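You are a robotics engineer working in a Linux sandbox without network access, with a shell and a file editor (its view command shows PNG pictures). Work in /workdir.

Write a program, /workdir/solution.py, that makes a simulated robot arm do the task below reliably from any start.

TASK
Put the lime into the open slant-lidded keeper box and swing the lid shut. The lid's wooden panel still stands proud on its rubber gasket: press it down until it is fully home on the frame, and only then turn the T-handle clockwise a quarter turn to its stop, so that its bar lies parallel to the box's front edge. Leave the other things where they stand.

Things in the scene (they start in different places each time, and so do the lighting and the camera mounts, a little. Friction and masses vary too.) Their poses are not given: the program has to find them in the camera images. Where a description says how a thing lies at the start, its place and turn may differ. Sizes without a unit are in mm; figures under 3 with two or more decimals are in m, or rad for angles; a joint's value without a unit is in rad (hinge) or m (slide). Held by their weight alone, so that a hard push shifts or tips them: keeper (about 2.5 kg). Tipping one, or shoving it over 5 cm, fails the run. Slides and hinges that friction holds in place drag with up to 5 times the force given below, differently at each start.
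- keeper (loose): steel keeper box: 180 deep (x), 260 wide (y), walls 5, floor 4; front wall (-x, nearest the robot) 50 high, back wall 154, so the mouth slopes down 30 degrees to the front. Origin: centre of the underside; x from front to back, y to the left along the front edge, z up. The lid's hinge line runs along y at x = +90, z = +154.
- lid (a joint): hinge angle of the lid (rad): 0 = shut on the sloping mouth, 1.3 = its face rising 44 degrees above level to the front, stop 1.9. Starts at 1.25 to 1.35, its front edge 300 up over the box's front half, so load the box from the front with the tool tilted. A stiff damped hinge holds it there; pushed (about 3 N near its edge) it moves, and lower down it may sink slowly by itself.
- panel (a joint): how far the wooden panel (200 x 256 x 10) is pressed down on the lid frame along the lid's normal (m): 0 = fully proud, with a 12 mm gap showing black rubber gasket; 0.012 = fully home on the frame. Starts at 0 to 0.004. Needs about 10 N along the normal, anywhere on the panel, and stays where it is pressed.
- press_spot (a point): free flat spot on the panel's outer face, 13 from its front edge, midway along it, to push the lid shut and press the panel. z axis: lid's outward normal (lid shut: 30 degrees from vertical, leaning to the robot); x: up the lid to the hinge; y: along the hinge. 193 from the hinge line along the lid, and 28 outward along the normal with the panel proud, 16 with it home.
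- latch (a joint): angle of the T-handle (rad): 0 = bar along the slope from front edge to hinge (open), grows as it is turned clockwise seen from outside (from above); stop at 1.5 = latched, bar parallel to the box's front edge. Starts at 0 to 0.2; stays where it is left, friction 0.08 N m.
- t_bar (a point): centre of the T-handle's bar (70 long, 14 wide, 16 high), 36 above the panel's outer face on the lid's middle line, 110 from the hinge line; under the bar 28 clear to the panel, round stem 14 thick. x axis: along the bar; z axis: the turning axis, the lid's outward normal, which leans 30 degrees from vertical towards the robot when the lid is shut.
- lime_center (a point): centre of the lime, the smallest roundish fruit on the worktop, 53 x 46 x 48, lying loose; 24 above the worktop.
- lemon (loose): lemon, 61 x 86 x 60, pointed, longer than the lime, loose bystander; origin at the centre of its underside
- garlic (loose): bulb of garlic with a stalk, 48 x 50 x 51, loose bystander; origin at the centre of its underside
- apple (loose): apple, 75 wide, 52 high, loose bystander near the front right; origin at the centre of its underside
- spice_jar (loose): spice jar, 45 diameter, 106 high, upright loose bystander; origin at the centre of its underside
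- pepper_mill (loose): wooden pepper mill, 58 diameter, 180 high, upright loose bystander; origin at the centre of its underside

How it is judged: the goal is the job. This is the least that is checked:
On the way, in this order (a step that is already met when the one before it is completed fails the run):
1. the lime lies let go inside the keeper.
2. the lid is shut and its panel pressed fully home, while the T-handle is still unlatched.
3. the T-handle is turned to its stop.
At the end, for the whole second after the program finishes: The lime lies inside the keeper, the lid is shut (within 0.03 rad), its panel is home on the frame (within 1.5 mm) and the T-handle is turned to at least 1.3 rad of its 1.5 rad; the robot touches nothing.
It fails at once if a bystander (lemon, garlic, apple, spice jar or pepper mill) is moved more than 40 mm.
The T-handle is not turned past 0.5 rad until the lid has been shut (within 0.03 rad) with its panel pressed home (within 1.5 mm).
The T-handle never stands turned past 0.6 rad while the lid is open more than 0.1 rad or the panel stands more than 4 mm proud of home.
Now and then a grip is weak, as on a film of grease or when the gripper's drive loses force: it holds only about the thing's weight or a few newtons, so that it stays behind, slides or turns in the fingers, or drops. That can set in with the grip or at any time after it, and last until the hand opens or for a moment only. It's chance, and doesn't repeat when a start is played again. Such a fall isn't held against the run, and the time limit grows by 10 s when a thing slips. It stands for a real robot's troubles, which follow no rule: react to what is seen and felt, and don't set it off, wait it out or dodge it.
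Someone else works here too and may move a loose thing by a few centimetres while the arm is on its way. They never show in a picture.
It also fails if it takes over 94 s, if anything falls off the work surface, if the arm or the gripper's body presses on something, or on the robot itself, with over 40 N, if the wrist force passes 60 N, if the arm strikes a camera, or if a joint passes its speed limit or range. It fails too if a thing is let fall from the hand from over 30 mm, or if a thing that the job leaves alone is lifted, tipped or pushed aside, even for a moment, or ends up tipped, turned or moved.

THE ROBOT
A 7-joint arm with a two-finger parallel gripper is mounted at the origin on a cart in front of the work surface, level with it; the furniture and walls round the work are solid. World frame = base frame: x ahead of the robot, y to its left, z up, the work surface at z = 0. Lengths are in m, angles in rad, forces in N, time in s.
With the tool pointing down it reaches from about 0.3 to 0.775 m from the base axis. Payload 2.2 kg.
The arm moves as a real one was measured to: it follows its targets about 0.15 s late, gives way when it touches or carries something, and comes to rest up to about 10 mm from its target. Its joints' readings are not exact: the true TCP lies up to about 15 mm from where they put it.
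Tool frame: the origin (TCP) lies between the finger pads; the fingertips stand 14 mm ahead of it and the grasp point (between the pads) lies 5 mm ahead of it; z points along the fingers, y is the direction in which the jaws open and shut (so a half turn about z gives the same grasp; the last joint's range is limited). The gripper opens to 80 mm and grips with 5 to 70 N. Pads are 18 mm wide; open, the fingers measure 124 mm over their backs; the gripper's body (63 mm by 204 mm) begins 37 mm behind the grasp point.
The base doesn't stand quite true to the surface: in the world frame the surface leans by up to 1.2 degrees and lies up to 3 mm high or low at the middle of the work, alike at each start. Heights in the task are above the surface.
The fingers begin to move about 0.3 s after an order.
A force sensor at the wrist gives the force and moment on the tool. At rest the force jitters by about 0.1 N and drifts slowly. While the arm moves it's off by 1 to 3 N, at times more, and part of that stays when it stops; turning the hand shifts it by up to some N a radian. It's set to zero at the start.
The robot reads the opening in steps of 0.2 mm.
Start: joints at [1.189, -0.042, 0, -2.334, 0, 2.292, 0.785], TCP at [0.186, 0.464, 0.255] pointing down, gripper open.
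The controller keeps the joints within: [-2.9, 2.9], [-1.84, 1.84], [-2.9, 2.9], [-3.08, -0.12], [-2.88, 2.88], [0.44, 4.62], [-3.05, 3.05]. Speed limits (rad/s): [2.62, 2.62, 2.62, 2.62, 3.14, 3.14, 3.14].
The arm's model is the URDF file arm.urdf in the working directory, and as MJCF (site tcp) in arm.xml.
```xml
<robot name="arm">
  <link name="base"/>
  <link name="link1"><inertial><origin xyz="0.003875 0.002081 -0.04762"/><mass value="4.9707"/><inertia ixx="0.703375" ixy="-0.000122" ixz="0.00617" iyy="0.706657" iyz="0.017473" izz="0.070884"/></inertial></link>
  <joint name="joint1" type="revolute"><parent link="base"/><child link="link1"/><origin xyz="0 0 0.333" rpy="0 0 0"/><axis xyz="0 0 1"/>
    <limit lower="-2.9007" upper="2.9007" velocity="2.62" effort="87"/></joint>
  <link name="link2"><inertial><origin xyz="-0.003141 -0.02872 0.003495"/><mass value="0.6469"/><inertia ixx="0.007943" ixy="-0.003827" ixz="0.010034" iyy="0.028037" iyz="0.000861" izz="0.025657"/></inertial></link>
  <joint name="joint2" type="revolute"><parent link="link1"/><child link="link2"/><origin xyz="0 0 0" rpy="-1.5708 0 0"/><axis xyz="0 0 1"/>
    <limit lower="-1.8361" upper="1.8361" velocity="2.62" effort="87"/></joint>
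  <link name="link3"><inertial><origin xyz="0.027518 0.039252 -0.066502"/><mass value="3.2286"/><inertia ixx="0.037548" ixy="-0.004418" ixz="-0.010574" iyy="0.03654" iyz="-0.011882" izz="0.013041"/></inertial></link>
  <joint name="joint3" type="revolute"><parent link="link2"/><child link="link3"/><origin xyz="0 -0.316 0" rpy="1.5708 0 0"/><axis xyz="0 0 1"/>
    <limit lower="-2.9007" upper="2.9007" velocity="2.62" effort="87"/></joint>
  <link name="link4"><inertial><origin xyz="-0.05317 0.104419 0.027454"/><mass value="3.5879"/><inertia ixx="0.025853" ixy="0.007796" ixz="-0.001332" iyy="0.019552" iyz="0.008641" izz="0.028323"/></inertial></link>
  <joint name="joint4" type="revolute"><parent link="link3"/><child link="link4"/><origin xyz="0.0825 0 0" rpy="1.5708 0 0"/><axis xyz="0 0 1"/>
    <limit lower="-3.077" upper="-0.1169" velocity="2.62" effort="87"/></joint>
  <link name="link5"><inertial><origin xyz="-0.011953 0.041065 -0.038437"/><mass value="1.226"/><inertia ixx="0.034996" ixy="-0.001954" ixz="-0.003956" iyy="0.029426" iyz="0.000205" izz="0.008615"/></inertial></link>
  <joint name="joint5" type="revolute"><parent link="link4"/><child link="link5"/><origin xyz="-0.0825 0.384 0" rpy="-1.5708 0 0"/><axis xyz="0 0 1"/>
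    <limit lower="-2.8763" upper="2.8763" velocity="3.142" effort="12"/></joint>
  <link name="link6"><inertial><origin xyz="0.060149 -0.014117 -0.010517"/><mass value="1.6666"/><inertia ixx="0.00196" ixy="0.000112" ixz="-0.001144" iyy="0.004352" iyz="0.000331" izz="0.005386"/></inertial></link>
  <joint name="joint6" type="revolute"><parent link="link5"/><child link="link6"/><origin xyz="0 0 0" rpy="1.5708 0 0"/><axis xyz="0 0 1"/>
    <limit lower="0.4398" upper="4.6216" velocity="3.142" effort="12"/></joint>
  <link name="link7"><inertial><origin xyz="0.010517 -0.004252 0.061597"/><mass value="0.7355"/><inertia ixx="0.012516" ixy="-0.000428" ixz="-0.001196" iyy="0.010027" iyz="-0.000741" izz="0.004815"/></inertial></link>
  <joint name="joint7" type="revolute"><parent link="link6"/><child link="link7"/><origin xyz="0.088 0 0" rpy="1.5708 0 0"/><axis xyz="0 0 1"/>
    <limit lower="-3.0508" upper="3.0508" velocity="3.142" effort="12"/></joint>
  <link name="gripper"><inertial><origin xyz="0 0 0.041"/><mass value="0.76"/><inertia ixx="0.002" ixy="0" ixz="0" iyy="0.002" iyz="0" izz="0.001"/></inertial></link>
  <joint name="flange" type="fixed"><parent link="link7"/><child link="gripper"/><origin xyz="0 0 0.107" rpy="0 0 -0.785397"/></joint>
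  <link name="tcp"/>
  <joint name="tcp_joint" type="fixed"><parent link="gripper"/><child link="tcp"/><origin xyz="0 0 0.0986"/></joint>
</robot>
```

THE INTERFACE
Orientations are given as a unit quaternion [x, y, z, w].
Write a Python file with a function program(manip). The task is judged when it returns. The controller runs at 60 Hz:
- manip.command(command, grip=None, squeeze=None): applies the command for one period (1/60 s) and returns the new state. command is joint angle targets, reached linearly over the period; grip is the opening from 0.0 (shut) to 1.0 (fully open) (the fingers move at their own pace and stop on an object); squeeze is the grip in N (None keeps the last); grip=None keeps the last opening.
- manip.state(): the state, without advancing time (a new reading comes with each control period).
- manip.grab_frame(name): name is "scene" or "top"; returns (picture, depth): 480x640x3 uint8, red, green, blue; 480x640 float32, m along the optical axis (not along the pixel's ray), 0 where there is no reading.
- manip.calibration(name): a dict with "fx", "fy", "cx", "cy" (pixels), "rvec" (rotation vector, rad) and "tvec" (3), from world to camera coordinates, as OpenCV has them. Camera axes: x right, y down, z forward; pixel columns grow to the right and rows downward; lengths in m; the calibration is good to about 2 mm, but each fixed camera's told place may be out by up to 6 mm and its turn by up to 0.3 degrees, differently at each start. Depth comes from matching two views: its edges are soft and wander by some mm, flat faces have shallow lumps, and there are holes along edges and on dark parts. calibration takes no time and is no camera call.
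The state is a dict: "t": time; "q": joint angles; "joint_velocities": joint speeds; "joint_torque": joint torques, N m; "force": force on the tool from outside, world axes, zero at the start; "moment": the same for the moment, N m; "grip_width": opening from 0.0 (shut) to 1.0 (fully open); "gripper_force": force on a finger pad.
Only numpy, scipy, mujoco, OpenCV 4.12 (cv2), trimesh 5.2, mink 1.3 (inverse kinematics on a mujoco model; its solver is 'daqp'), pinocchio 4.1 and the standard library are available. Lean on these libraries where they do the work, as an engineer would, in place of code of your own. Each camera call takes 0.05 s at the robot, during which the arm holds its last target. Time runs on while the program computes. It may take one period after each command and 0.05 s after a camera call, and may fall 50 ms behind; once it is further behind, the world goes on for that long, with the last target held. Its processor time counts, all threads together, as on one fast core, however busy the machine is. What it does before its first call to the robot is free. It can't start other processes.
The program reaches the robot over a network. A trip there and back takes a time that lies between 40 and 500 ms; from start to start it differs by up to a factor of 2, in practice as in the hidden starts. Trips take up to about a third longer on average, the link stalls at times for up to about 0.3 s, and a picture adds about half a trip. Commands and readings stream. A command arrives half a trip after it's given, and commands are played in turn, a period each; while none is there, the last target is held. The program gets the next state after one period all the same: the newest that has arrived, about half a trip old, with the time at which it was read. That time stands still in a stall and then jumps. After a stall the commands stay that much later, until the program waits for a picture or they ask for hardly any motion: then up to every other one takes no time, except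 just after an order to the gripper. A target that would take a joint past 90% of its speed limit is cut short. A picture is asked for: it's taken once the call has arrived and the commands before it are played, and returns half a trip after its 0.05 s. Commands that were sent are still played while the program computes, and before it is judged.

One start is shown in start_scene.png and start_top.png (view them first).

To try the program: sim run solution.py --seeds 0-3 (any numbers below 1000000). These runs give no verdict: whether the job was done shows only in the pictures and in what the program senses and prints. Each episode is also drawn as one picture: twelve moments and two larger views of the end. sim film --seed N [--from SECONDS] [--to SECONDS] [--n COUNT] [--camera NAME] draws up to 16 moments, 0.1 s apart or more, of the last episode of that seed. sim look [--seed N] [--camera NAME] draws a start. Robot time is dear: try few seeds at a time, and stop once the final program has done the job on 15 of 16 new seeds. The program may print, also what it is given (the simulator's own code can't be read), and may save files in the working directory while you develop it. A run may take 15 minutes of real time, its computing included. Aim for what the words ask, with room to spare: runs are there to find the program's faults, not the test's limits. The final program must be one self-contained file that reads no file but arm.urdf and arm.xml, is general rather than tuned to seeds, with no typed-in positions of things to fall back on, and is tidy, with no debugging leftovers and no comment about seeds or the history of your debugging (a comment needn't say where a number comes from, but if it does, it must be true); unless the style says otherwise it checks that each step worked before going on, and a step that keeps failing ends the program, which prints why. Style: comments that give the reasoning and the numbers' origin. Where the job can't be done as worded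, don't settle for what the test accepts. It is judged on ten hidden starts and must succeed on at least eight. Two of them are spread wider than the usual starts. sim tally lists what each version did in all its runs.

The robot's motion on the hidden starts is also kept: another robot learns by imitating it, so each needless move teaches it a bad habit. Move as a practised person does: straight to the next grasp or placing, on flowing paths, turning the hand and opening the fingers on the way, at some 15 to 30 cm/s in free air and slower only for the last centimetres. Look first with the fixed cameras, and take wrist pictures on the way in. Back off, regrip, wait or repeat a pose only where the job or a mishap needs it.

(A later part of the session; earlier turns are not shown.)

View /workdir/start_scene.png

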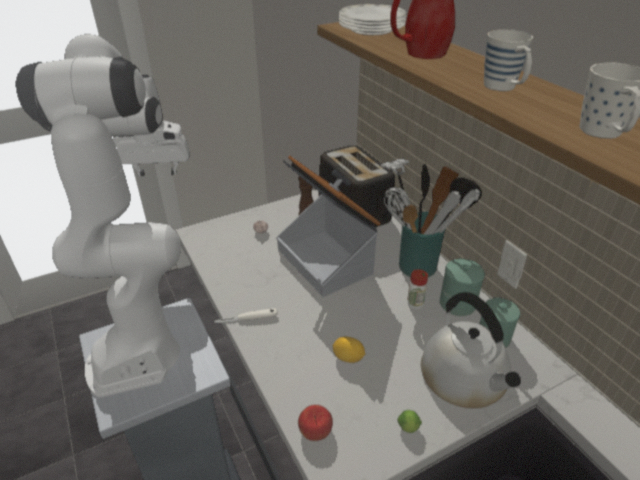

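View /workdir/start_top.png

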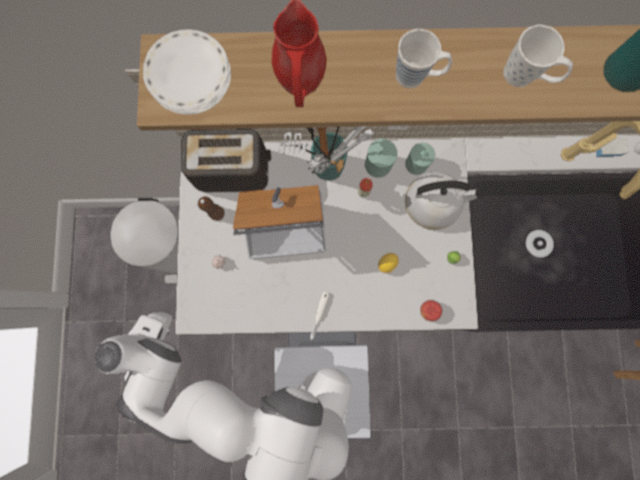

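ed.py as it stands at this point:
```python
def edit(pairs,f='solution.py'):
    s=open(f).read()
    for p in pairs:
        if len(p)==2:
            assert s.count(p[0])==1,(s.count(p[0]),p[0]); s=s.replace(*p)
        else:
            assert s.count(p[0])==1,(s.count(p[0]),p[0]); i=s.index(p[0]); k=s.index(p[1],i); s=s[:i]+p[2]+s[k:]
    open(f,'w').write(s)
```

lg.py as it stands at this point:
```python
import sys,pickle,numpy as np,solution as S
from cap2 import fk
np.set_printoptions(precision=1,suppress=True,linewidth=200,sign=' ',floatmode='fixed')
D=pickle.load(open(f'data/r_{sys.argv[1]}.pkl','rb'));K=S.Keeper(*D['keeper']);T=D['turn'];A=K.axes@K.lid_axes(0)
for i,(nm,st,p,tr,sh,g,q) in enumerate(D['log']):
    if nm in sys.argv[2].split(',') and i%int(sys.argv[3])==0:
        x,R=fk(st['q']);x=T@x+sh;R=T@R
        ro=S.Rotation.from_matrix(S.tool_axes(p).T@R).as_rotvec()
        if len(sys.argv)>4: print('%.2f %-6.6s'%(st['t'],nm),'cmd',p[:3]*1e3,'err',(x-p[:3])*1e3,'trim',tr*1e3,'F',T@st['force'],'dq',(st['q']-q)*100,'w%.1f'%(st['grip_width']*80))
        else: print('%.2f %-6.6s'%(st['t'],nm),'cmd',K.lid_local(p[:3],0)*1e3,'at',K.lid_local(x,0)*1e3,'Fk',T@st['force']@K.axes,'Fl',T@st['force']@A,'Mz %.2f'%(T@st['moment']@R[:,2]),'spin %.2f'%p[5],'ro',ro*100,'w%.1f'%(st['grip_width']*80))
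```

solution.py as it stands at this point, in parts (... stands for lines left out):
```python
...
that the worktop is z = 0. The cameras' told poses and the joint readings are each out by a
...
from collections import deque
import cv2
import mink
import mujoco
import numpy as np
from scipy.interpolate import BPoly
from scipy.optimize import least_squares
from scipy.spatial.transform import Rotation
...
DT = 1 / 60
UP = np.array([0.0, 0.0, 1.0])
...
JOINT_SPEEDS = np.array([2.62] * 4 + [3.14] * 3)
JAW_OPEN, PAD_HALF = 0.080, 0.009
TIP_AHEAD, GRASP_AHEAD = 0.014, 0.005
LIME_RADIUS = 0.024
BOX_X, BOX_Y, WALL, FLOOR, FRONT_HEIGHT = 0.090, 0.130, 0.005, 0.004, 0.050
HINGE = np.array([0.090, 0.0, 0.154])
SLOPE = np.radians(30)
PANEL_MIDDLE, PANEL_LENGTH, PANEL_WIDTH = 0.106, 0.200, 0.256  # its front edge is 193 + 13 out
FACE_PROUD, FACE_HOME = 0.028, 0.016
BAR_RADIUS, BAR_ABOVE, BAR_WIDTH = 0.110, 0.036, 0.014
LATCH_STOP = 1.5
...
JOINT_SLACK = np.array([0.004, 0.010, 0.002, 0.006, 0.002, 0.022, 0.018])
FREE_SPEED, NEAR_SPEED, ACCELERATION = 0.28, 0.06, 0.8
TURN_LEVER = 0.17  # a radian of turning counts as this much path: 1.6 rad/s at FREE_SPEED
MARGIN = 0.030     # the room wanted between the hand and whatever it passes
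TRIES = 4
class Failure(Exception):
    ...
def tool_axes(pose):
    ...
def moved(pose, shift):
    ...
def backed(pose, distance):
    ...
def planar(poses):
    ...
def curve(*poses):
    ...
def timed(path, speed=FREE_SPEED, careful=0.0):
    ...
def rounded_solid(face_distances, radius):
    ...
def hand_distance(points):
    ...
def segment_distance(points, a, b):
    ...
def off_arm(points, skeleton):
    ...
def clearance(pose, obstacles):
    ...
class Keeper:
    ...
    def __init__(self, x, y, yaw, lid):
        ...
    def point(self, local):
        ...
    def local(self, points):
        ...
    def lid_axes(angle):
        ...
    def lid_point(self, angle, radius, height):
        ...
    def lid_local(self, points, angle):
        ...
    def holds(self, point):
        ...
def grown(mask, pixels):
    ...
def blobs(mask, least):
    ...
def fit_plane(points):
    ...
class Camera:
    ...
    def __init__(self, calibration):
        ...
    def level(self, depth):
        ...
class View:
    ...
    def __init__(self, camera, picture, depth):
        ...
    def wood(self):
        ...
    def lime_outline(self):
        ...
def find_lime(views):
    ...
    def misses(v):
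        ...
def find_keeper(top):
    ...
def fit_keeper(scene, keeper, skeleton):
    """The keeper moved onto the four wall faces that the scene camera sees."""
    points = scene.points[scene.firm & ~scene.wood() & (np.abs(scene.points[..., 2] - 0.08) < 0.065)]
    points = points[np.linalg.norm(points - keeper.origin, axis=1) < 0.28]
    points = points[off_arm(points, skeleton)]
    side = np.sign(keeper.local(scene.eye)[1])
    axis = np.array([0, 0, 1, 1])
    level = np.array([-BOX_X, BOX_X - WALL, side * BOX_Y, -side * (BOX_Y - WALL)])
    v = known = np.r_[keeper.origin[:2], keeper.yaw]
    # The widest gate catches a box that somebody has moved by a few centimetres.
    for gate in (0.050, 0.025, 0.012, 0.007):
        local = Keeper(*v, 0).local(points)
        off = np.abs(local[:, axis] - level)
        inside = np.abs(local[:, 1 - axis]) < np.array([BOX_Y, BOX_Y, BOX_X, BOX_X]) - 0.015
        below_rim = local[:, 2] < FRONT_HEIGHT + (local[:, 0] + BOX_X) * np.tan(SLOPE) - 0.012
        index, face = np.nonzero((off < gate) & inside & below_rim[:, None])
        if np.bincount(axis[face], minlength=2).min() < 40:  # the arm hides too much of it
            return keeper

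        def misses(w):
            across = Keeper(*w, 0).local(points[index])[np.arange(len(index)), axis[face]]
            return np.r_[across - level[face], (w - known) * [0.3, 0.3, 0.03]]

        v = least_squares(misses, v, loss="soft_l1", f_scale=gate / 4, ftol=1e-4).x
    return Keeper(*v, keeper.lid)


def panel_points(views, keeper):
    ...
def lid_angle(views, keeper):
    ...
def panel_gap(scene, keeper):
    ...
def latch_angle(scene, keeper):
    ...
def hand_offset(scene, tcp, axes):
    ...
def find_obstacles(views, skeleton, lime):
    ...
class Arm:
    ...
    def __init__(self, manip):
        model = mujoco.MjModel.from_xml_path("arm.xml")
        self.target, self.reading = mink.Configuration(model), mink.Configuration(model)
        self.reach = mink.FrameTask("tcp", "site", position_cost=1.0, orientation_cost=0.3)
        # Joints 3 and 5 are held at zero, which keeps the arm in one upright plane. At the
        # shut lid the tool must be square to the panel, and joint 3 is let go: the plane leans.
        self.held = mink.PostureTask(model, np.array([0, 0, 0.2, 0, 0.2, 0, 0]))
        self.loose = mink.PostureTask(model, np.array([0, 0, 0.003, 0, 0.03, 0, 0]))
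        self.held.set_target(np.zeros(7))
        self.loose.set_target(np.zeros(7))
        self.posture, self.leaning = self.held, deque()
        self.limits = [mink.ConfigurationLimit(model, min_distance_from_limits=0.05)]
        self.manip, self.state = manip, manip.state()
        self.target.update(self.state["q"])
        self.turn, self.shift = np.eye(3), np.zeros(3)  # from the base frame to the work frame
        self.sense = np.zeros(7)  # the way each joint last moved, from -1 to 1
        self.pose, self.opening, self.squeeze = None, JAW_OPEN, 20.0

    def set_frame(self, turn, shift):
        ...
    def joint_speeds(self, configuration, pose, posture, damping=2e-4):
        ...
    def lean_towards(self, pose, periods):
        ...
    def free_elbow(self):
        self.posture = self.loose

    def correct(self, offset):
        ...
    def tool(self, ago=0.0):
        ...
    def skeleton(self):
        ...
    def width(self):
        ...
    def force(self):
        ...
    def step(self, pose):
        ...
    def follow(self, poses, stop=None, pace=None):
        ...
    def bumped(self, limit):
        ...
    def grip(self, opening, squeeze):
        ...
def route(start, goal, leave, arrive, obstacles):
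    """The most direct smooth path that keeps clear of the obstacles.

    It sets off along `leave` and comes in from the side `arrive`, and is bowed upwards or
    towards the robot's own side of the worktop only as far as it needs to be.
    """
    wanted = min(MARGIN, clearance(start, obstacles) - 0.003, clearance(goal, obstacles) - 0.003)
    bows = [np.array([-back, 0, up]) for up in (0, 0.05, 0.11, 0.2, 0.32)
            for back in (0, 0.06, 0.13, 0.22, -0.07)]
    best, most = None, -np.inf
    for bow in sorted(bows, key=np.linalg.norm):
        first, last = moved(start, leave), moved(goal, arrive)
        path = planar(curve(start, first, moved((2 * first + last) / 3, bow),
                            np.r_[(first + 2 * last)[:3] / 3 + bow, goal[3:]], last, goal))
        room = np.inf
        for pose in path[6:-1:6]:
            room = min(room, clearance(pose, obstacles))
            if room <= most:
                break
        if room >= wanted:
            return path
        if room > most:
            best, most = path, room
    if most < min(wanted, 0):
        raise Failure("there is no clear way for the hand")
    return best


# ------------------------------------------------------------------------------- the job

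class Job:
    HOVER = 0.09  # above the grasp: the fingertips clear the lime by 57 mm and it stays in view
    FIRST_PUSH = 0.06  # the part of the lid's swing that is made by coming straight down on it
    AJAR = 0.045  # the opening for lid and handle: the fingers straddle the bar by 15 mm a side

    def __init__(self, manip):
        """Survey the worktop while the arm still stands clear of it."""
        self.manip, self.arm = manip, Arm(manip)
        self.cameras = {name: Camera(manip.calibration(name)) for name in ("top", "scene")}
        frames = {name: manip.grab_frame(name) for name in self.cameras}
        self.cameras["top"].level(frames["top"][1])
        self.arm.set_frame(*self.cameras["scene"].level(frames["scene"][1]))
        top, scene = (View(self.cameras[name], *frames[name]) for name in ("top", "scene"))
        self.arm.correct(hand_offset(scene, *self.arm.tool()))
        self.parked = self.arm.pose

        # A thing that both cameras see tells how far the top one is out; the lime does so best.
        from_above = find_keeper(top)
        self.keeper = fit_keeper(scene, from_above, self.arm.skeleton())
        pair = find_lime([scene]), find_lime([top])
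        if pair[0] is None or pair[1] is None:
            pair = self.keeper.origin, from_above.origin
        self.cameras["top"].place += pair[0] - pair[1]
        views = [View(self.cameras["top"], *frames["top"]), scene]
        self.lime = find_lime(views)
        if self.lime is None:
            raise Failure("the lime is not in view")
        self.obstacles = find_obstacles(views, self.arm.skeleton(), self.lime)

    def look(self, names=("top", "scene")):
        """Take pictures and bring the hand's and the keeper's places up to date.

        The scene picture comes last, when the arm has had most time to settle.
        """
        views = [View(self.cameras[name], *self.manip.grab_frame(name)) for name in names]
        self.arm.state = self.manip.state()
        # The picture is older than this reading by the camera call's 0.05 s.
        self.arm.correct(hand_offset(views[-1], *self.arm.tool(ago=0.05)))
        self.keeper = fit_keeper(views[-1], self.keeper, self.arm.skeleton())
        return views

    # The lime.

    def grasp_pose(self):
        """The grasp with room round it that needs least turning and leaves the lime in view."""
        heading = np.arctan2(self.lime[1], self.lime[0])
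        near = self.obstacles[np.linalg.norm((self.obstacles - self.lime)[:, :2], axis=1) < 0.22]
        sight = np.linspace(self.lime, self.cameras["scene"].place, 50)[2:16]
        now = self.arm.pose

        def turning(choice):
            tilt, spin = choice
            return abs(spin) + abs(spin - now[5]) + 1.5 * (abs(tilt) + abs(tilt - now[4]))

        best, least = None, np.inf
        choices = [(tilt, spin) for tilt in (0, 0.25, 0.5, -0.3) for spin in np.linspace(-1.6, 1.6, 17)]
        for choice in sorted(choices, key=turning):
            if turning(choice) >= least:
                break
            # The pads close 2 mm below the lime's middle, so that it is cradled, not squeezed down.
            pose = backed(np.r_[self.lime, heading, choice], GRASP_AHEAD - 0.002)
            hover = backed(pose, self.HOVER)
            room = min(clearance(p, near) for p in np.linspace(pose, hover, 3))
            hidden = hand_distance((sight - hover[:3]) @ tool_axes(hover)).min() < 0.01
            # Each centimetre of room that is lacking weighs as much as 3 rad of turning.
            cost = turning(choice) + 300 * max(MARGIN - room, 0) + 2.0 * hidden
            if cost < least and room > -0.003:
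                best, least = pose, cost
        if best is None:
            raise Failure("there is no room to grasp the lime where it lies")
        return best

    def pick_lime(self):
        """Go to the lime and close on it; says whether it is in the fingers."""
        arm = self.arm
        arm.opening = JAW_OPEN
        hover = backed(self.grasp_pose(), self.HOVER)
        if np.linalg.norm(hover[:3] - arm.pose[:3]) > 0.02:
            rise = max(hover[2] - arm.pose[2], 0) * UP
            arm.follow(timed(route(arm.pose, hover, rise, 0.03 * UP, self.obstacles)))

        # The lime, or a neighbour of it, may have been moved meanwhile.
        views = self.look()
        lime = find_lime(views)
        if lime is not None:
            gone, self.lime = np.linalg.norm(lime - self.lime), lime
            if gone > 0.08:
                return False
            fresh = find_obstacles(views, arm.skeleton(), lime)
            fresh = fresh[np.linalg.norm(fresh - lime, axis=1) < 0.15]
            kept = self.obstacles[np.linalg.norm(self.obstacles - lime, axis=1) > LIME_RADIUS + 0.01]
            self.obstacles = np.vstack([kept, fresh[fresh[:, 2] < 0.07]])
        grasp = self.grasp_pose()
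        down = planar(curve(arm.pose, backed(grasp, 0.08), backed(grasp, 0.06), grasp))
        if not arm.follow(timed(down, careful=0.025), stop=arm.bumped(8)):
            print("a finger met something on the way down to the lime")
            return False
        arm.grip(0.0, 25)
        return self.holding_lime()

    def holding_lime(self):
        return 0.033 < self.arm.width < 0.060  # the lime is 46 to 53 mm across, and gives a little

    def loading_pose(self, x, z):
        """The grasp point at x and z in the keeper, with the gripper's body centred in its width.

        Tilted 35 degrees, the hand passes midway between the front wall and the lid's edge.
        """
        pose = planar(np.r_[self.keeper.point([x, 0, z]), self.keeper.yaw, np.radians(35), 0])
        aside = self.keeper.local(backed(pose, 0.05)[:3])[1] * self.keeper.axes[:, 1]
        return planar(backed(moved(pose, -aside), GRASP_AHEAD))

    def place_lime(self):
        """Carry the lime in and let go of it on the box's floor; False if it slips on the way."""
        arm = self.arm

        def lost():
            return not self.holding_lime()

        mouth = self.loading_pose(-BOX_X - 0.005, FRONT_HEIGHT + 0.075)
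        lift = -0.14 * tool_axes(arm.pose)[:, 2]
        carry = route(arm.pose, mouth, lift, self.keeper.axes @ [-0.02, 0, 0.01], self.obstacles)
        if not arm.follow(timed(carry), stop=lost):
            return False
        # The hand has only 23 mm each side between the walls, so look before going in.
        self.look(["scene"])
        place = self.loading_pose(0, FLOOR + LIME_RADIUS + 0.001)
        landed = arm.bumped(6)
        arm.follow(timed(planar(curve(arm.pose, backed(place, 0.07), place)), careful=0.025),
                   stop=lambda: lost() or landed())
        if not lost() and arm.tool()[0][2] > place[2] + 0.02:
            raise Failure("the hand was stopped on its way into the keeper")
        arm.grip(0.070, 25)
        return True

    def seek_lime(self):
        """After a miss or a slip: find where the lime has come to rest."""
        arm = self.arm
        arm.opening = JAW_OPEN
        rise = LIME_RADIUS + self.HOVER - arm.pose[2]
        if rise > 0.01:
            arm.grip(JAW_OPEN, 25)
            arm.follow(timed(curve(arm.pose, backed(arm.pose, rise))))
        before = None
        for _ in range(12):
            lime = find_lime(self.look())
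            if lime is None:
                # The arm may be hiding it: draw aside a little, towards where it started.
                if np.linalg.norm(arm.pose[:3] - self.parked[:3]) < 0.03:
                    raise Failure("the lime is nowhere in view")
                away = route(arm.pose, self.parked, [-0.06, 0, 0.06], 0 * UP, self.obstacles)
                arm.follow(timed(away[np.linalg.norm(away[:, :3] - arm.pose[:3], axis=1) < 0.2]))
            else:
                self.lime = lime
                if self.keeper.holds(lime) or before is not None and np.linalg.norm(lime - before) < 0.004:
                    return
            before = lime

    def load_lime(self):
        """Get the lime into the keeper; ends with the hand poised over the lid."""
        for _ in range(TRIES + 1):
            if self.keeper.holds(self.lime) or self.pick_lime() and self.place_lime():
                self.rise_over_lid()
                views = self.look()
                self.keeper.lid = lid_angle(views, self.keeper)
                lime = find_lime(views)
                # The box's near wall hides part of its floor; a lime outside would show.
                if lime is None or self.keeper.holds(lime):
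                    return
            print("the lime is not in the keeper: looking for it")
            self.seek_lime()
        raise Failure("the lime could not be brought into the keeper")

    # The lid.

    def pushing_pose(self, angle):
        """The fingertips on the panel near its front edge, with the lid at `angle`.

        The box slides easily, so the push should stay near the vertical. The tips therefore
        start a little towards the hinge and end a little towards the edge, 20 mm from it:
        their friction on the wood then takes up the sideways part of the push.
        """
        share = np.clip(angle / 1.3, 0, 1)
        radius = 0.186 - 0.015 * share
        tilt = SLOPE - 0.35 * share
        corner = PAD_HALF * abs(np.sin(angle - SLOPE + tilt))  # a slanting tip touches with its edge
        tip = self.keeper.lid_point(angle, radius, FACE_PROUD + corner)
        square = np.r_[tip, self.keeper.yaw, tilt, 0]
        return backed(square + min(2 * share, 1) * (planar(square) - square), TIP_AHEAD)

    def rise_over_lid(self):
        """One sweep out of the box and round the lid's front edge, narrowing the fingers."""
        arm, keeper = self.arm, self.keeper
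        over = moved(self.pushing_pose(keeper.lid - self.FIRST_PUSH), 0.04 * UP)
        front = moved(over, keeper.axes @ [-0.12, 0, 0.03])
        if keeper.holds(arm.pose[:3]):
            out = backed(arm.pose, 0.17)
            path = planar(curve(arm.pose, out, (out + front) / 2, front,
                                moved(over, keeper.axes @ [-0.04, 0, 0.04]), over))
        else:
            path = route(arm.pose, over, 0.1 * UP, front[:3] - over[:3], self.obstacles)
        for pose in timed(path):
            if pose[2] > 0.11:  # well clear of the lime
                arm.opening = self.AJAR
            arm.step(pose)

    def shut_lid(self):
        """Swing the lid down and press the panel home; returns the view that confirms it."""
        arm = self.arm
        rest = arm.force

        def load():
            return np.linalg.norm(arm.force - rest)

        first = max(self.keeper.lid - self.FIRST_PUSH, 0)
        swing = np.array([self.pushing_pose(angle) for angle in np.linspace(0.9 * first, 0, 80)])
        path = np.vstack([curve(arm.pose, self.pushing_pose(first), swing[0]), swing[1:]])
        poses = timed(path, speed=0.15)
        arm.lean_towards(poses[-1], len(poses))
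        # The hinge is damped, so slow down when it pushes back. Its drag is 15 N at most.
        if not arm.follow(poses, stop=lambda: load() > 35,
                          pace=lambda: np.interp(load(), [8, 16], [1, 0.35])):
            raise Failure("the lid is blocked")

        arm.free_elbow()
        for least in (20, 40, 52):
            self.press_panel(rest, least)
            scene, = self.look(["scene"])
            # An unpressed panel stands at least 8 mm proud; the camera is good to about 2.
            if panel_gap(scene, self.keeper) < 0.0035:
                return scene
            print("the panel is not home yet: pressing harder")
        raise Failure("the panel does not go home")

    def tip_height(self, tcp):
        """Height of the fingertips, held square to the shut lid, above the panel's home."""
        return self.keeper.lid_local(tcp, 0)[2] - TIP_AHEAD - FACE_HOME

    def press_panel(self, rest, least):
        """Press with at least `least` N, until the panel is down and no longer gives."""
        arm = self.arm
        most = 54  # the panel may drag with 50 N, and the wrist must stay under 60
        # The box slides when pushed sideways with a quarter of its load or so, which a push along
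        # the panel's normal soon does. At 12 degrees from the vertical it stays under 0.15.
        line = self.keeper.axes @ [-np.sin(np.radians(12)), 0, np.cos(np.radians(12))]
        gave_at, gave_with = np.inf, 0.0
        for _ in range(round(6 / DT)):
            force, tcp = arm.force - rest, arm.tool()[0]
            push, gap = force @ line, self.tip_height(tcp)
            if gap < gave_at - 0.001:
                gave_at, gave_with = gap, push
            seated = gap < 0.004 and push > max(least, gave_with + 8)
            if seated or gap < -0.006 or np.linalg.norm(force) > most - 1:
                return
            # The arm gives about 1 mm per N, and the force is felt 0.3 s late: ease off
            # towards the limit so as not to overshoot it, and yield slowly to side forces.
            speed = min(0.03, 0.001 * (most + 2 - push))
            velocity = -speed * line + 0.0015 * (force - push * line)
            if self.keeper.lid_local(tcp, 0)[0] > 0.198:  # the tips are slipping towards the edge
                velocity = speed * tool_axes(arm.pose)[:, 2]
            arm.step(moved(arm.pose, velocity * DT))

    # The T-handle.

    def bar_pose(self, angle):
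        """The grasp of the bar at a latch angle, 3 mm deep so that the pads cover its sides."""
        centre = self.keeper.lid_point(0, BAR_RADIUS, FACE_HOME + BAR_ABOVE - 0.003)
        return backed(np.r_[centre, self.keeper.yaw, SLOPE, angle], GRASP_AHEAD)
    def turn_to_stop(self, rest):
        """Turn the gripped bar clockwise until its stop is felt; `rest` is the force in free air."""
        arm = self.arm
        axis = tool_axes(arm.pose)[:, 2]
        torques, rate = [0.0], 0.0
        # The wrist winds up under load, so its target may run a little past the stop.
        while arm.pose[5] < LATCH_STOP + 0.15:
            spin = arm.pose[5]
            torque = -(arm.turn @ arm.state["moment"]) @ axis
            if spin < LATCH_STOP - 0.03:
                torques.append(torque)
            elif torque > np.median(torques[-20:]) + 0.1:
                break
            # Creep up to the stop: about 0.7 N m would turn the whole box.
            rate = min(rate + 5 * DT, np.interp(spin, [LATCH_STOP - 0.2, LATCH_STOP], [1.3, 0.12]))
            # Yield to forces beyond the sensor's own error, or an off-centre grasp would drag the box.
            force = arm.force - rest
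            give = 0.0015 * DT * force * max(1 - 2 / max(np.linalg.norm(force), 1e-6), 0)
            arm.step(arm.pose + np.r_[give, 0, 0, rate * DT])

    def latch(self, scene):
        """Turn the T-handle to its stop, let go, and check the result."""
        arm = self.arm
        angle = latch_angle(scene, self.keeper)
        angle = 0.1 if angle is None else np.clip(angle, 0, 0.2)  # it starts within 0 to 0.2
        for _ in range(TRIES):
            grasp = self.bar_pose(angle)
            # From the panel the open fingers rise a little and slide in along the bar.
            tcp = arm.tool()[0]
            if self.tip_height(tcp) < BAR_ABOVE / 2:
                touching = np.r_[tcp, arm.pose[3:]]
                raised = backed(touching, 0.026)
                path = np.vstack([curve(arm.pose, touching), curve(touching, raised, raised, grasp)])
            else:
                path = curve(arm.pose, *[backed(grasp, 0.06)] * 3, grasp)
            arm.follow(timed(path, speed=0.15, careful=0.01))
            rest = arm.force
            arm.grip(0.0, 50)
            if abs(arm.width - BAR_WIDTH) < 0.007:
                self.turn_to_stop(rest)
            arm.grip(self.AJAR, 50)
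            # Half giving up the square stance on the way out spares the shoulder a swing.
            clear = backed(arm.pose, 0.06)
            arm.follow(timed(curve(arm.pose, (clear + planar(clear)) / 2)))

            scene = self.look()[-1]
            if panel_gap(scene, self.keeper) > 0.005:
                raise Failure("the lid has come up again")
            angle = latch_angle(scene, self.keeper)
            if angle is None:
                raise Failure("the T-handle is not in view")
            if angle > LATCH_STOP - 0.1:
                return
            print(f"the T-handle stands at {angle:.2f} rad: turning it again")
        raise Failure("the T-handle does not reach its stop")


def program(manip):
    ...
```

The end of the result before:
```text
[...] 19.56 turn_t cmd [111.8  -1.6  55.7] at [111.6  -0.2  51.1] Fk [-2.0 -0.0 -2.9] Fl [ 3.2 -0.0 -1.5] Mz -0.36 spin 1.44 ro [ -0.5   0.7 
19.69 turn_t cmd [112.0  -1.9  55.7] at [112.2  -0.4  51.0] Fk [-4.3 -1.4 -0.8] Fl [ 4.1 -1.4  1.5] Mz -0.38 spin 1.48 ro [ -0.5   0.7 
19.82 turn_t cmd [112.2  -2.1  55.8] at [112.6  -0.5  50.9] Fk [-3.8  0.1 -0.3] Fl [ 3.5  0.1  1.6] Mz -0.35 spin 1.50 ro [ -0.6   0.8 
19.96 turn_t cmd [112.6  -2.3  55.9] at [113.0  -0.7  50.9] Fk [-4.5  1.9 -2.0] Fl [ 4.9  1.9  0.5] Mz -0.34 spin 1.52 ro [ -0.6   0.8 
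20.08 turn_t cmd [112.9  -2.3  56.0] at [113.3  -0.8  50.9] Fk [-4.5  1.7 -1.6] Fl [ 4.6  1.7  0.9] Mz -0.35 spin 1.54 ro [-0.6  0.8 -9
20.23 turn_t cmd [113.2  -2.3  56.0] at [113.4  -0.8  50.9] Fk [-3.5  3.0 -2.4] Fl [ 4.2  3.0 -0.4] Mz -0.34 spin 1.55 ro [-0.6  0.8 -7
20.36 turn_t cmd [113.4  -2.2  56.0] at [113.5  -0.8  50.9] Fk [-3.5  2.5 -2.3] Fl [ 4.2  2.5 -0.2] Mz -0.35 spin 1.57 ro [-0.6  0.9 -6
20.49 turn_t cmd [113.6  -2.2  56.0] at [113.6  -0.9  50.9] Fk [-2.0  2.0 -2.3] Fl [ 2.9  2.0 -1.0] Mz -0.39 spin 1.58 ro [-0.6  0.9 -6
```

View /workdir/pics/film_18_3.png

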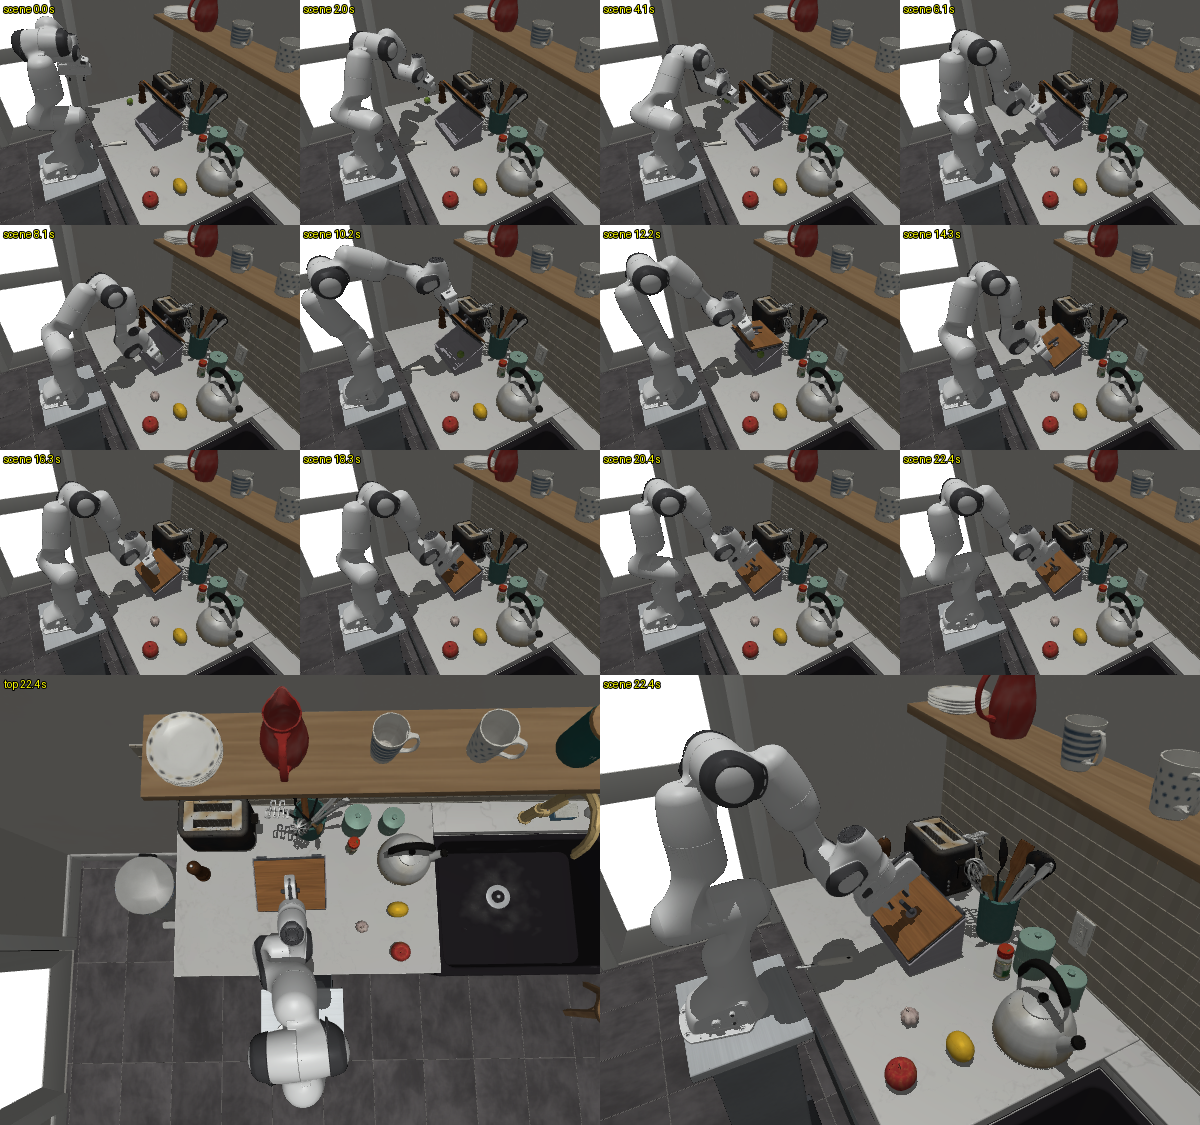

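```bash
cd /workdir; python - <<'E'
from ed import edit
edit([
('orientation_cost=0.3','orientation_cost=0.12'),
('''        self.posture = self.loose

''','''        """Let joint 3 go wherever the tool's direction needs it."""
        self.posture = self.loose

    def hold_elbow(self):
        """Keep joints 3 and 5 where they are, at the price of a little sideways lean of the tool."""
        self.held.set_target(self.target.q)
        self.posture = self.held

'''),
('        if np.bincount(axis[face]','        def misses(w)','''        # Where the arm hides the walls that face one way, hold on to what was known.
        shown = np.bincount(axis[face], minlength=2) >= 40
        trust = np.r_[np.where(shown, 0.3, 30), 0.03 if shown.all() else 3]

'''),
('(w - known) * [0.3, 0.3, 0.03]','(w - known) * trust'),
('        # The hand has only 23 mm','    def seek_lime','''        for _ in range(TRIES):
            # The hand has only 23 mm each side between the walls, so look before going in.
            self.look(["scene"])
            place, touched = self.loading_pose(), arm.bumped(8)
            arrived = arm.follow(timed(planar(curve(arm.pose, backed(place, 0.07), place)), careful=0.025),
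                                 stop=lambda: lost() or touched())
            if arrived or lost() or arm.tool()[0][2] < place[2] + 0.015:
                arm.grip(0.070, 25)
                return True
            print("the hand met something on its way into the keeper: trying again")
            arm.follow(timed(planar(curve(arm.pose, backed(place, 0.13)))))
        raise Failure("the way into the keeper is blocked")

'''),
('def loading_pose(self, x, z):','def loading_pose(self, x=0.0, z=FLOOR + LIME_RADIUS + 0.001):'),
('''        Tilted 35 degrees, the hand passes midway between the front wall and the lid's edge.
''','''        By default the lime is just over the middle of the floor. Tilted 35 degrees, the hand
        then passes midway between the front wall and the lid's edge.
'''),
('out = backed(arm.pose, 0.17)','out = backed(self.loading_pose(), 0.17)'),
('for least in (20, 40, 52)','for least in (16, 35, 52)'),
('        gave_at, gave_with = np.inf','    # The T-handle.','''        down_slope, _, normal = (self.keeper.axes @ self.keeper.lid_axes(0)).T
        gaps, pushes = [], []
        for _ in range(round(8 / DT)):
            force, tcp = arm.force - rest, arm.tool()[0]
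            push, gap = force @ line, self.tip_height(tcp)
            gaps.append(gap)
            pushes.append(push)
            # Sliding, the panel takes a steady force. Seated, the force climbs within a millimetre.
            climb = push - pushes[np.argmax(np.array(gaps) < gap + 0.001)]
            seated = gap < 0.004 and push > least and climb > 6
            if seated or gap < -0.007 or np.linalg.norm(force) > most - 1:
                return
            # The force is felt 0.3 s late, so ease off towards the limit. The arm is about three
            # times softer across the fingers than along them, so its target has to move as far
            # down the slope as into the panel; feedback takes out the side force that is left.
            speed = min(0.025, 0.001 * (most + 2 - push))
            aside = speed * down_slope + 0.003 * (force - (force @ normal) / (line @ normal) * line)
            if self.keeper.lid_local(tcp, 0)[0] > 0.200:  # the tips are slipping towards the edge
                aside = 0 * aside
            arm.step(moved(arm.pose, (aside - speed * normal) * DT))

'''),
('''until its stop is felt; `rest` is the force in free air."""''','''and say whether its stop was felt.

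        `rest` is the force reading in free air.
        """'''),
('''            spin = arm.pose[5]
''','''            if abs(arm.width - BAR_WIDTH) > 0.006:  # missed, or the bar prises a weak grip open
                return False
            spin = arm.pose[5]
'''),
('''+ 0.1:
                break''','''+ 0.1:
                return abs(arm.width - BAR_WIDTH) < 0.002'''),
('[LATCH_STOP - 0.2, LATCH_STOP], [1.3, 0.12]','[LATCH_STOP - 0.17, LATCH_STOP + 0.03], [1.3, 0.13]'),
('''rate * DT])

''','''rate * DT])
        return False

'''),
('            if abs(arm.width - BAR_WIDTH) < 0.007:','        raise Failure("the T-handle does not','''            arm.free_elbow()
            stop_felt = self.turn_to_stop(rest)
            arm.hold_elbow()
            arm.grip(self.AJAR, 50)
            arm.follow(timed(curve(arm.pose, backed(arm.pose, 0.06))))

            scene, = self.look(["scene"])
            if panel_gap(scene, self.keeper) > 0.005:
                raise Failure("the lid has come up again")
            angle = latch_angle(scene, self.keeper)
            if angle is None:
                raise Failure("the T-handle is not in view")
            # The bar is five pixels wide and its angle is seen to about 0.1 rad; touch is finer.
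            if angle > LATCH_STOP - (0.2 if stop_felt else 0.05):
                return
            print(f"the T-handle stands at {angle:.2f} rad: turning it again")
'''),
])
E
OMP_NUM_THREADS=1 python off2.py
cat solution.py tail.txt | sed 's/for least in (16, 35, 52)/for least in (52,)/' > dev.py; sim run dev.py --seeds 1; python lg.py 8061 press_panel,latch 10 | cut -c1-150
cat solution.py tail.txt > dev.py; sim run dev.py --seeds 4-7
```

```text
0 None 1046 travel [4.8 5.4 1.7 4.7 0.1 4.8 3.1] v [1.6 1.2 1.6 1.2 0.2 1.5 1.6] [0.0082 0.0627] [531 354]
8 None 951 travel [2.3 5.3 0.1 3.9 0.  5.  2.6] v [0.8 1.1 0.1 1.3 0.  1.5 1.6] [0.0081 0.0312] [520 859]
11 None 871 travel [3.5 4.4 2.1 3.2 0.1 5.  3.3] v [1.6 1.2 1.6 1.2 0.2 1.6 1.6] [0.0088 0.0965] [  1 339]
7 None 869 travel [2.8 4.4 1.5 3.5 0.  4.7 3.1] v [1.  1.1 1.  1.2 0.2 1.5 1.6] [0.0084 0.0521] [535 360]
0 (0.5, 0.15, -0.25) 1106 travel [6.  5.6 2.4 4.6 0.5 5.2 3.6] v [1.6 1.4 1.7 1.2 1.5 1.7 1.6] [0.0102 0.1571] [349 355]
11 (0.5, 0, 0.3) 909 travel [4.7 4.6 3.  3.2 0.1 5.4 3.2] v [1.7 1.4 1.7 1.2 0.6 1.7 1.6] [0.0102 0.1354] [ 13 336]
0 (0.63, 0.15, -0.3) 1097 travel [4.6 5.2 1.1 4.8 0.4 4.4 3.2] v [0.7 1.  0.6 1.3 1.4 1.5 1.6] [0.0094 0.0501] [564 367]
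11 (0.62, 0, 0.3) 886 travel [2.4 4.1 0.9 3.3 0.  4.6 2.8] v [0.6 1.  0.4 1.3 0.1 1.5 1.6] [0.0074 0.0379] [531 349]
3 (0.5, 0.03, 0) 911 travel [3.3 5.1 2.1 3.9 0.2 5.4 2.8] v [1.7 1.4 1.7 1.2 0.6 1.7 1.6] [0.0079 0.0733] [683 338]
seed 1: ran (23.67 s, 0.22 s of it while the program computed)
  peaks (forces smoothed over 0.04 s; joint_speed as a share of its limit): {'wrist_N': 53.19, 'joint_speed': 0.49}
  printed:
    start keeper [570.  127.2] 0.193 lid 1.31 lime [ 434.9 -152.1]
    3.7 pick_lime dhand [-0.1  6.6  4.5] keeper [570.6 128. ] 0.176 err [-0.1 -2.  -3.2]
           find_lime [ 434.8 -152.5   24. ]
    4.6 grip 0.88s w 43.0 err [-0.3 -0.7  0.5] F [-3.5  0.4  0.9] ang [-0.34, 0.0, -0.2]
    7.4 place_lime dhand [-5.4 -6.7 -1.1] keeper [569.9 127.8] 0.194 err [-7.3  2.9  2.1]
    8.6 grip 0.67s w 67.1 err [-3.4  1.4  0.5] F [-3.6 -0.2 -1.4] ang [0.22, 0.61, 0.02]
    11.4 load_lime dhand [7.4 5.4 0.5] keeper [569.4 127.8] 0.201 err [  2.2   2.5 -10.7]
           lid_angle 1.31
           find_lime [546.3 135.6  24. ]
    16.8 shut_lid dhand [-6.3 -2.6 -2.6] keeper [569.3 126.6] 0.197 err [16.4  1.7 59.3]
           panel_gap -0.92
           latch_angle 0.01
    18.2 grip 0.85s w 13.7 err [-1.   4.2  1. ] F [-4.1  2.1 -0.7] ang [0.2, 0.52, 0.01]
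    20.8 grip 0.72s w 42.6 err [ 1.8  0.8 -3.4] F [-5.   3.4 -1.2] ang [0.2, 0.52, 1.57]
    22.3 latch dhand [ 3.2 -0.2 -5.4] keeper [569.2 126.5] 0.177 err [ 6.2  1.9 -6.3]
           panel_gap -0.86
           latch_angle 1.49
    done: the lime is in the keeper, the panel is home and the T-handle is latched
    log 8061
seed 1 drawn, picture: /workdir/pics/film_19_1.png
1 run
13.68 press_ cmd [186.8  -0.8  40.5] at [186.7  -0.2  58.0] Fk [-3.1 -0.4  1.1] Fl [ 2.1 -0.4  2.5] Mz -0.01 spin 0.00 ro [ 0.8 -2.7 -0.4] w45.1
13.85 press_ cmd [191.3  -0.6  36.4] at [189.6  -0.1  43.7] Fk [-3.6  1.0 -0.3] Fl [ 3.3  1.0  1.5] Mz 0.01 spin 0.00 ro [ 0.6 -1.2 -0.6] w45.1
14.02 press_ cmd [195.7  -0.1  32.2] at [190.4  -0.1  39.5] Fk [-2.8  0.1  1.2] Fl [ 1.8  0.1  2.5] Mz -0.03 spin 0.00 ro [ 0.6 -0.6 -0.6] w45.1
14.18 press_ cmd [ 200.8    0.2   28.1] at [190.6  -0.0  39.1] Fk [-6.7  0.2  8.2] Fl [  1.7   0.2  10.5] Mz -0.01 spin 0.00 ro [ 0.6  0.2 -0.5] w45.1
14.34 press_ cmd [ 205.4    0.4   23.9] at [ 191.0    0.1   38.1] Fk [-4.2 -0.0 10.1] Fl [-1.4 -0.0 10.9] Mz -0.14 spin 0.00 ro [ 0.6  1.1 -0.5] w45.1
14.51 press_ cmd [ 208.2    0.7   19.7] at [ 191.5    0.1   36.3] Fk [-1.1  0.4 11.0] Fl [-4.5  0.4 10.0] Mz -0.26 spin 0.00 ro [ 0.5  2.6 -0.5] w45.1
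14.68 press_ cmd [ 209.9    0.9   15.6] at [ 192.1    0.2   33.2] Fk [-0.1 -0.2 11.9] Fl [-5.9 -0.2 10.4] Mz -0.29 spin 0.00 ro [ 0.5  3.4 -0.6] w45.1
14.84 press_ cmd [ 212.2    0.9   11.4] at [ 193.5    0.3   30.1] Fk [-7.2 -0.0 19.8] Fl [-3.7 -0.0 20.8] Mz -0.23 spin 0.00 ro [ 0.5  3.8 -0.7] w45.1
15.02 press_ cmd [ 216.7    1.1    7.2] at [ 193.7    0.3   30.0] Fk [-8.5 -0.2 22.4] Fl [-3.9 -0.2 23.7] Mz -0.24 spin 0.00 ro [ 0.5  4.3 -0.7] w45.1
15.18 press_ cmd [ 221.2    1.3    3.1] at [ 194.1    0.3   29.8] Fk [-9.2 -0.2 27.1] Fl [-5.6 -0.2 28.1] Mz -0.31 spin 0.00 ro [ 0.5  5.3 -0.7] w45.1
15.35 press_ cmd [225.5   1.5  -1.0] at [ 194.5    0.4   29.6] Fk [-9.7 -0.3 32.2] Fl [-7.7 -0.3 32.7] Mz -0.37 spin 0.00 ro [ 0.5  6.6 -0.8] w45.1
15.52 press_ cmd [228.8   1.5  -4.3] at [ 194.9    0.5   29.4] Fk [-10.7  -0.1  36.5] Fl [-9.0 -0.1 37.0] Mz -0.43 spin 0.00 ro [ 0.5  7.9 -0.8] w45.1
15.68 press_ cmd [231.7   1.7  -7.1] at [ 195.3    0.5   29.3] Fk [-11.9   0.0  39.6] Fl [-9.5  0.0 40.3] Mz -0.49 spin 0.00 ro [ 0.5  9.0 -0.9] w45.1
15.84 press_ cmd [234.2   1.9  -9.3] at [ 195.5    0.5   29.2] Fk [-12.4  -0.4  41.8] Fl [-10.1  -0.4  42.4] Mz -0.51 spin 0.00 ro [ 0.5  9.7 -0.9] w4
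16.02 press_ cmd [236.3   2.0 -11.1] at [ 195.7    0.6   29.1] Fk [-12.9  -0.6  44.8] Fl [-11.3  -0.6  45.3] Mz -0.56 spin 0.00 ro [ 0.5 10.5 -0.9] w4
16.18 press_ cmd [238.0   1.9 -12.4] at [ 195.9    0.6   29.0] Fk [-13.5  -0.5  47.0] Fl [-11.8  -0.5  47.5] Mz -0.59 spin 0.00 ro [ 0.5 11.2 -1.0] w4
16.34 press_ cmd [239.2   1.9 -13.4] at [ 196.1    0.7   28.9] Fk [-13.5  -0.6  48.5] Fl [-12.6  -0.6  48.8] Mz -0.60 spin 0.00 ro [ 0.5 11.8 -1.0] w4
16.51 press_ cmd [240.1   1.9 -14.2] at [ 196.2    0.7   28.9] Fk [-13.9  -0.7  49.5] Fl [-12.7  -0.7  49.9] Mz -0.62 spin 0.00 ro [ 0.5 12.2 -1.0] w4
16.89 latch  cmd [242.2   0.3  -8.2] at [203.5  -0.8  29.9] Fk [-13.9  -0.4  51.1] Fl [-13.5  -0.4  51.2] Mz -0.64 spin 0.00 ro [ 0.5 12.8 -1.0] w45.1
17.06 latch  cmd [225.3  -0.2   8.5] at [203.1  -0.8  30.1] Fk [-15.2  -0.8  44.2] Fl [-8.9 -0.8 45.8] Mz -0.50 spin 0.00 ro [ 0.5 12.9 -1.0] w45.1
17.23 latch  cmd [207.4  -0.7  26.0] at [202.2  -0.9  30.8] Fk [-8.5 -0.2 27.6] Fl [-6.5 -0.2 28.2] Mz -0.38 spin 0.00 ro [ 0.5 10.8 -0.9] w45.1
17.39 latch  cmd [199.7  -1.0  48.4] at [200.6  -1.1  31.7] Fk [-3.6 -1.0  6.7] Fl [-0.2 -1.0  7.6] Mz -0.12 spin 0.00 ro [ 0.5  5.5 -0.8] w45.1
17.52 latch  cmd [175.9  -0.9  54.3] at [202.6  -1.1  33.1] Fk [-2.7  0.4 -2.2] Fl [ 3.5  0.4 -0.6] Mz 0.04 spin 0.00 ro [ 0.5  1.4 -1.2] w45.1
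17.72 latch  cmd [150.9  -0.8  54.7] at [187.6  -0.8  46.0] Fk [-2.6  1.4 -1.2] Fl [ 2.9  1.4  0.2] Mz 0.02 spin 0.01 ro [ 0.5  0.9 -1.6] w45.1
17.89 latch  cmd [126.5  -0.6  54.3] at [161.9  -0.4  54.5] Fk [-2.4  1.2  0.3] Fl [ 1.9  1.2  1.4] Mz 0.03 spin 0.01 ro [ 0.6  1.3 -1.5] w45.1
18.06 latch  cmd [114.2  -0.6  54.0] at [137.2  -0.5  55.4] Fk [-2.5  1.2 -0.8] Fl [ 2.6  1.2  0.5] Mz 0.03 spin 0.01 ro [ 0.5  1.1 -1.0] w45.1
21.72 latch  cmd [ 114.8    1.7   69.5] at [ 114.8    2.3   54.5] Fk [-4.4  4.2 -1.3] Fl [ 4.4  4.2  1.1] Mz 0.10 spin 1.57 ro [-0.8 -0.4  0.2] w44.8
21.89 latch  cmd [ 114.8    1.4  100.0] at [ 116.3    2.2   56.3] Fk [-4.9  3.6 -2.2] Fl [ 5.3  3.6  0.6] Mz 0.10 spin 1.57 ro [-0.9 -0.4  0.2] w45.1
22.06 latch  cmd [ 114.8    1.3  117.5] at [ 114.0    2.1   74.2] Fk [-3.0  3.1 -2.3] Fl [ 3.7  3.1 -0.5] Mz 0.10 spin 1.57 ro [-0.1 -0.8  0.6] w45.1
seed 4: ran (21.92 s, 0.19 s of it while the program computed)
  peaks (forces smoothed over 0.04 s; joint_speed as a share of its limit): {'wrist_N': 28.97, 'joint_speed': 0.48}
  printed:
    start keeper [575.8  68.4] -0.170 lid 1.31 lime [ 454.9 -176.2]
    3.7 pick_lime dhand [1.5 9.7 4.2] keeper [575.9  68.9] -0.158 err [-0.7 -2.5 -3.5]
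           find_lime [ 454.  -177.5   24. ]
    4.7 grip 1.04s w 43.0 err [-0.4 -0.5  0.3] F [0.1 3.  0.9] ang [-0.37, 0.0, -0.2]
    7.7 place_lime dhand [-6.4 -6.5 -2.9] keeper [577.2  68.1] -0.159 err [-7.6  3.9  1.7]
    8.8 grip 0.65s w 67.6 err [-4.4 -1.7 -1.5] F [-0.1  2.5 -0.8] ang [0.13, 0.63, 0.24]
    11.7 load_lime dhand [-1.1  5.2 -2.1] keeper [576.4  69.1] -0.160 err [  2.1  -1.  -11.7]
           lid_angle 1.31
           find_lime [543.1  75.2  24. ]
    15.3 shut_lid dhand [ 3.5 -4.7  1.3] keeper [576.4  67.9] -0.158 err [ 6.2  0.7 24.5]
           panel_gap -2.29
           latch_angle 0.26
    16.5 grip 0.87s w 13.7 err [ 2.1  2.8 -1. ] F [ 0.9  5.6 -0.4] ang [-0.16, 0.52, 0.2]
    19.2 grip 0.68s w 42.1 err [ 1.5 -0.2 -3.5] F [2.5 3.2 0.5] ang [-0.16, 0.52, 1.59]
    20.5 latch dhand [ 2.3  2.8 -7. ] keeper [576.4  67.3] -0.159 err [ 10.6  -2.1 -12.5]
           panel_gap -2.42
           latch_angle 1.44
    done: the lime is in the keeper, the panel is home and the T-handle is latched
    log 33898
seed 5: ran (24.02 s, 0.39 s of it while the program computed)
  peaks (forces smoothed over 0.04 s; joint_speed as a share of its limit): {'wrist_N': 26.75, 'joint_speed': 0.49}
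  printed:
    start keeper [579.2 107.4] -0.079 lid 1.29 lime [ 423.6 -419.8]
    4.9 pick_lime dhand [7.  8.2 1.7] keeper [579.8 108.3] -0.084 err [-2.9 -1.2 -4.3]
           find_lime [ 423.2 -419.5   24. ]
    5.9 grip 0.87s w 43.2 err [-2.8  0.2 -0. ] F [ 1.7 -0.8  0.5] ang [-0.78, 0.25, 0.0]
    9.7 place_lime dhand [-9.  -5.2 -0.5] keeper [579.7 107.5] -0.074 err [-5.6 -0.3 -0.3]
    10.9 grip 0.67s w 67.8 err [-4.5 -1.9 -1.8] F [-0.1 -1.   0.3] ang [0.2, 0.63, 0.22]
    13.8 load_lime dhand [-4.9  2.8 -1.8] keeper [579.2 107.8] -0.081 err [  2.5  -0.4 -10.8]
           lid_angle 1.3
           find_lime [591.4 114.   24. ]
    17.3 shut_lid dhand [ 3.8 -6.  -1.1] keeper [579.2 108.4] -0.081 err [ 6.4 -0.7 24.1]
           panel_gap -0.1
           latch_angle 0.11
    18.5 grip 0.82s w 13.7 err [ 0.6  0.7 -0.2] F [-0.1  0.5  1.1] ang [-0.08, 0.52, 0.11]
    21.2 grip 0.70s w 42.1 err [ 2.5 -0.1 -4.8] F [ 0.1 -2.6  0.2] ang [-0.08, 0.52, 1.6]
    22.6 latch dhand [ 1.5  4.9 -5.3] keeper [634.3 101. ] -0.096 err [ 11.1  -2.  -11.9]
           panel_gap 27.25
    stopped: the lid has come up again
    log 36142
seed 6: ran (23.3 s, 0.38 s of it while the program computed)
  peaks (forces smoothed over 0.04 s; joint_speed as a share of its limit): {'wrist_N': 29.86, 'joint_speed': 0.5}
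  printed:
    start keeper [567.7  55.5] -0.041 lid 1.34 lime [ 537.6 -296.1]
    4.5 pick_lime dhand [1.8 9.8 3.7] keeper [568.2  54.8] -0.042 err [-3.7 -1.7 -3.1]
           find_lime [ 537.1 -295.9   24. ]
    5.5 grip 0.86s w 42.1 err [-3.4 -0.3 -0.2] F [ 0.7 -3.2  1.5] ang [-0.5, 0.5, 0.0]
    8.5 place_lime dhand [-6.1 -6.3 -2.8] keeper [567.2  55.4] -0.044 err [-7.6  4.   2.8]
    9.6 grip 0.68s w 68.0 err [-2.8  2.1 -0.9] F [ 1.4 -2.3  1.9] ang [0.1, 0.62, 0.12]
    12.6 load_lime dhand [0.1 5.4 2.5] keeper [567.9  55.1] -0.048 err [  2.8   2.  -10.5]
           lid_angle 1.28
           find_lime [572.8  62.6  24. ]
    16.4 shut_lid dhand [-0.7 -3.7 -1.6] keeper [567.9  54.4] -0.052 err [ 5.7 -1.1 28.9]
           panel_gap -1.09
           latch_angle 0.12
    17.6 grip 0.93s w 13.4 err [ 1.8  2.6 -0.7] F [1.1 0.2 2.4] ang [-0.05, 0.52, 0.12]
    20.3 grip 0.88s w 42.6 err [ 2.7  0.  -4.4] F [-0.8 -4.9  0.1] ang [-0.05, 0.52, 1.58]
    21.9 latch dhand [ 4.4  2.2 -6.6] keeper [567.9  52.7] -0.086 err [  8.5  -2.1 -10.2]
           panel_gap -1.27
           latch_angle 1.58
    done: the lime is in the keeper, the panel is home and the T-handle is latched
    log 232689
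seed 7: ran (16.72 s, 0.3 s of it while the program computed)
  peaks (forces smoothed over 0.04 s; joint_speed as a share of its limit): {'wrist_N': 53.64, 'joint_speed': 0.49}
  printed:
    start keeper [569.7 121.7] -0.118 lid 1.32 lime [366.2 454.1]
    2.0 pick_lime dhand [ 1.8 -4.5  0.8] keeper [569.7 120.7] -0.122 err [ 2.3 -3.7 -4.7]
           find_lime [364.9 448.1  24. ]
    3.1 grip 0.86s w 46.2 err [ 2.  -3.1 -0.2] F [-0.2 -0.6 -0.1] ang [0.89, 0.0, 0.0]
    6.0 place_lime dhand [-11.1   6.9  -1.6] keeper [570.7 121.2] -0.124 err [-6.  -6.3 -0.5]
    7.2 grip 0.65s w 68.0 err [-3.5 -2.6 -2.6] F [-1.2 -1.9  0.4] ang [0.22, 0.64, 0.28]
    10.1 load_lime dhand [3.5 0.  1.6] keeper [570.1 120.3] -0.119 err [  2.9  -1.5 -10.7]
           lid_angle 1.32
           find_lime [607.1 124.8  24. ]
    14.1 shut_lid dhand [-2.7 -3.4 -2.4] keeper [628.8 114.2] -0.108 err [ 6.8  1.5 29.5]
           panel_gap 29.02
    the panel is not home yet: pressing harder
    15.2 shut_lid dhand [1.6 0.4 0.9] keeper [649.3 111.7] -0.143 err [ 1.2  1.9 39.2]
           panel_gap 39.01
    the panel is not home yet: pressing harder
    15.3 shut_lid dhand [0.5 0.4 0.2] keeper [645.4 112.9] -0.110 err [ 1.2  1.8 39.2]
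           panel_gap 37.98
    the panel is not home yet: pressing harder
    stopped: the panel does not go home
    log 226376
seed 4 drawn, picture: /workdir/pics/film_23_4.png
seed 5 drawn, picture: /workdir/pics/film_23_5.png
seed 6 drawn, picture: /workdir/pics/film_23_6.png
seed 7 drawn, picture: /workdir/pics/film_23_7.png
4 run
```

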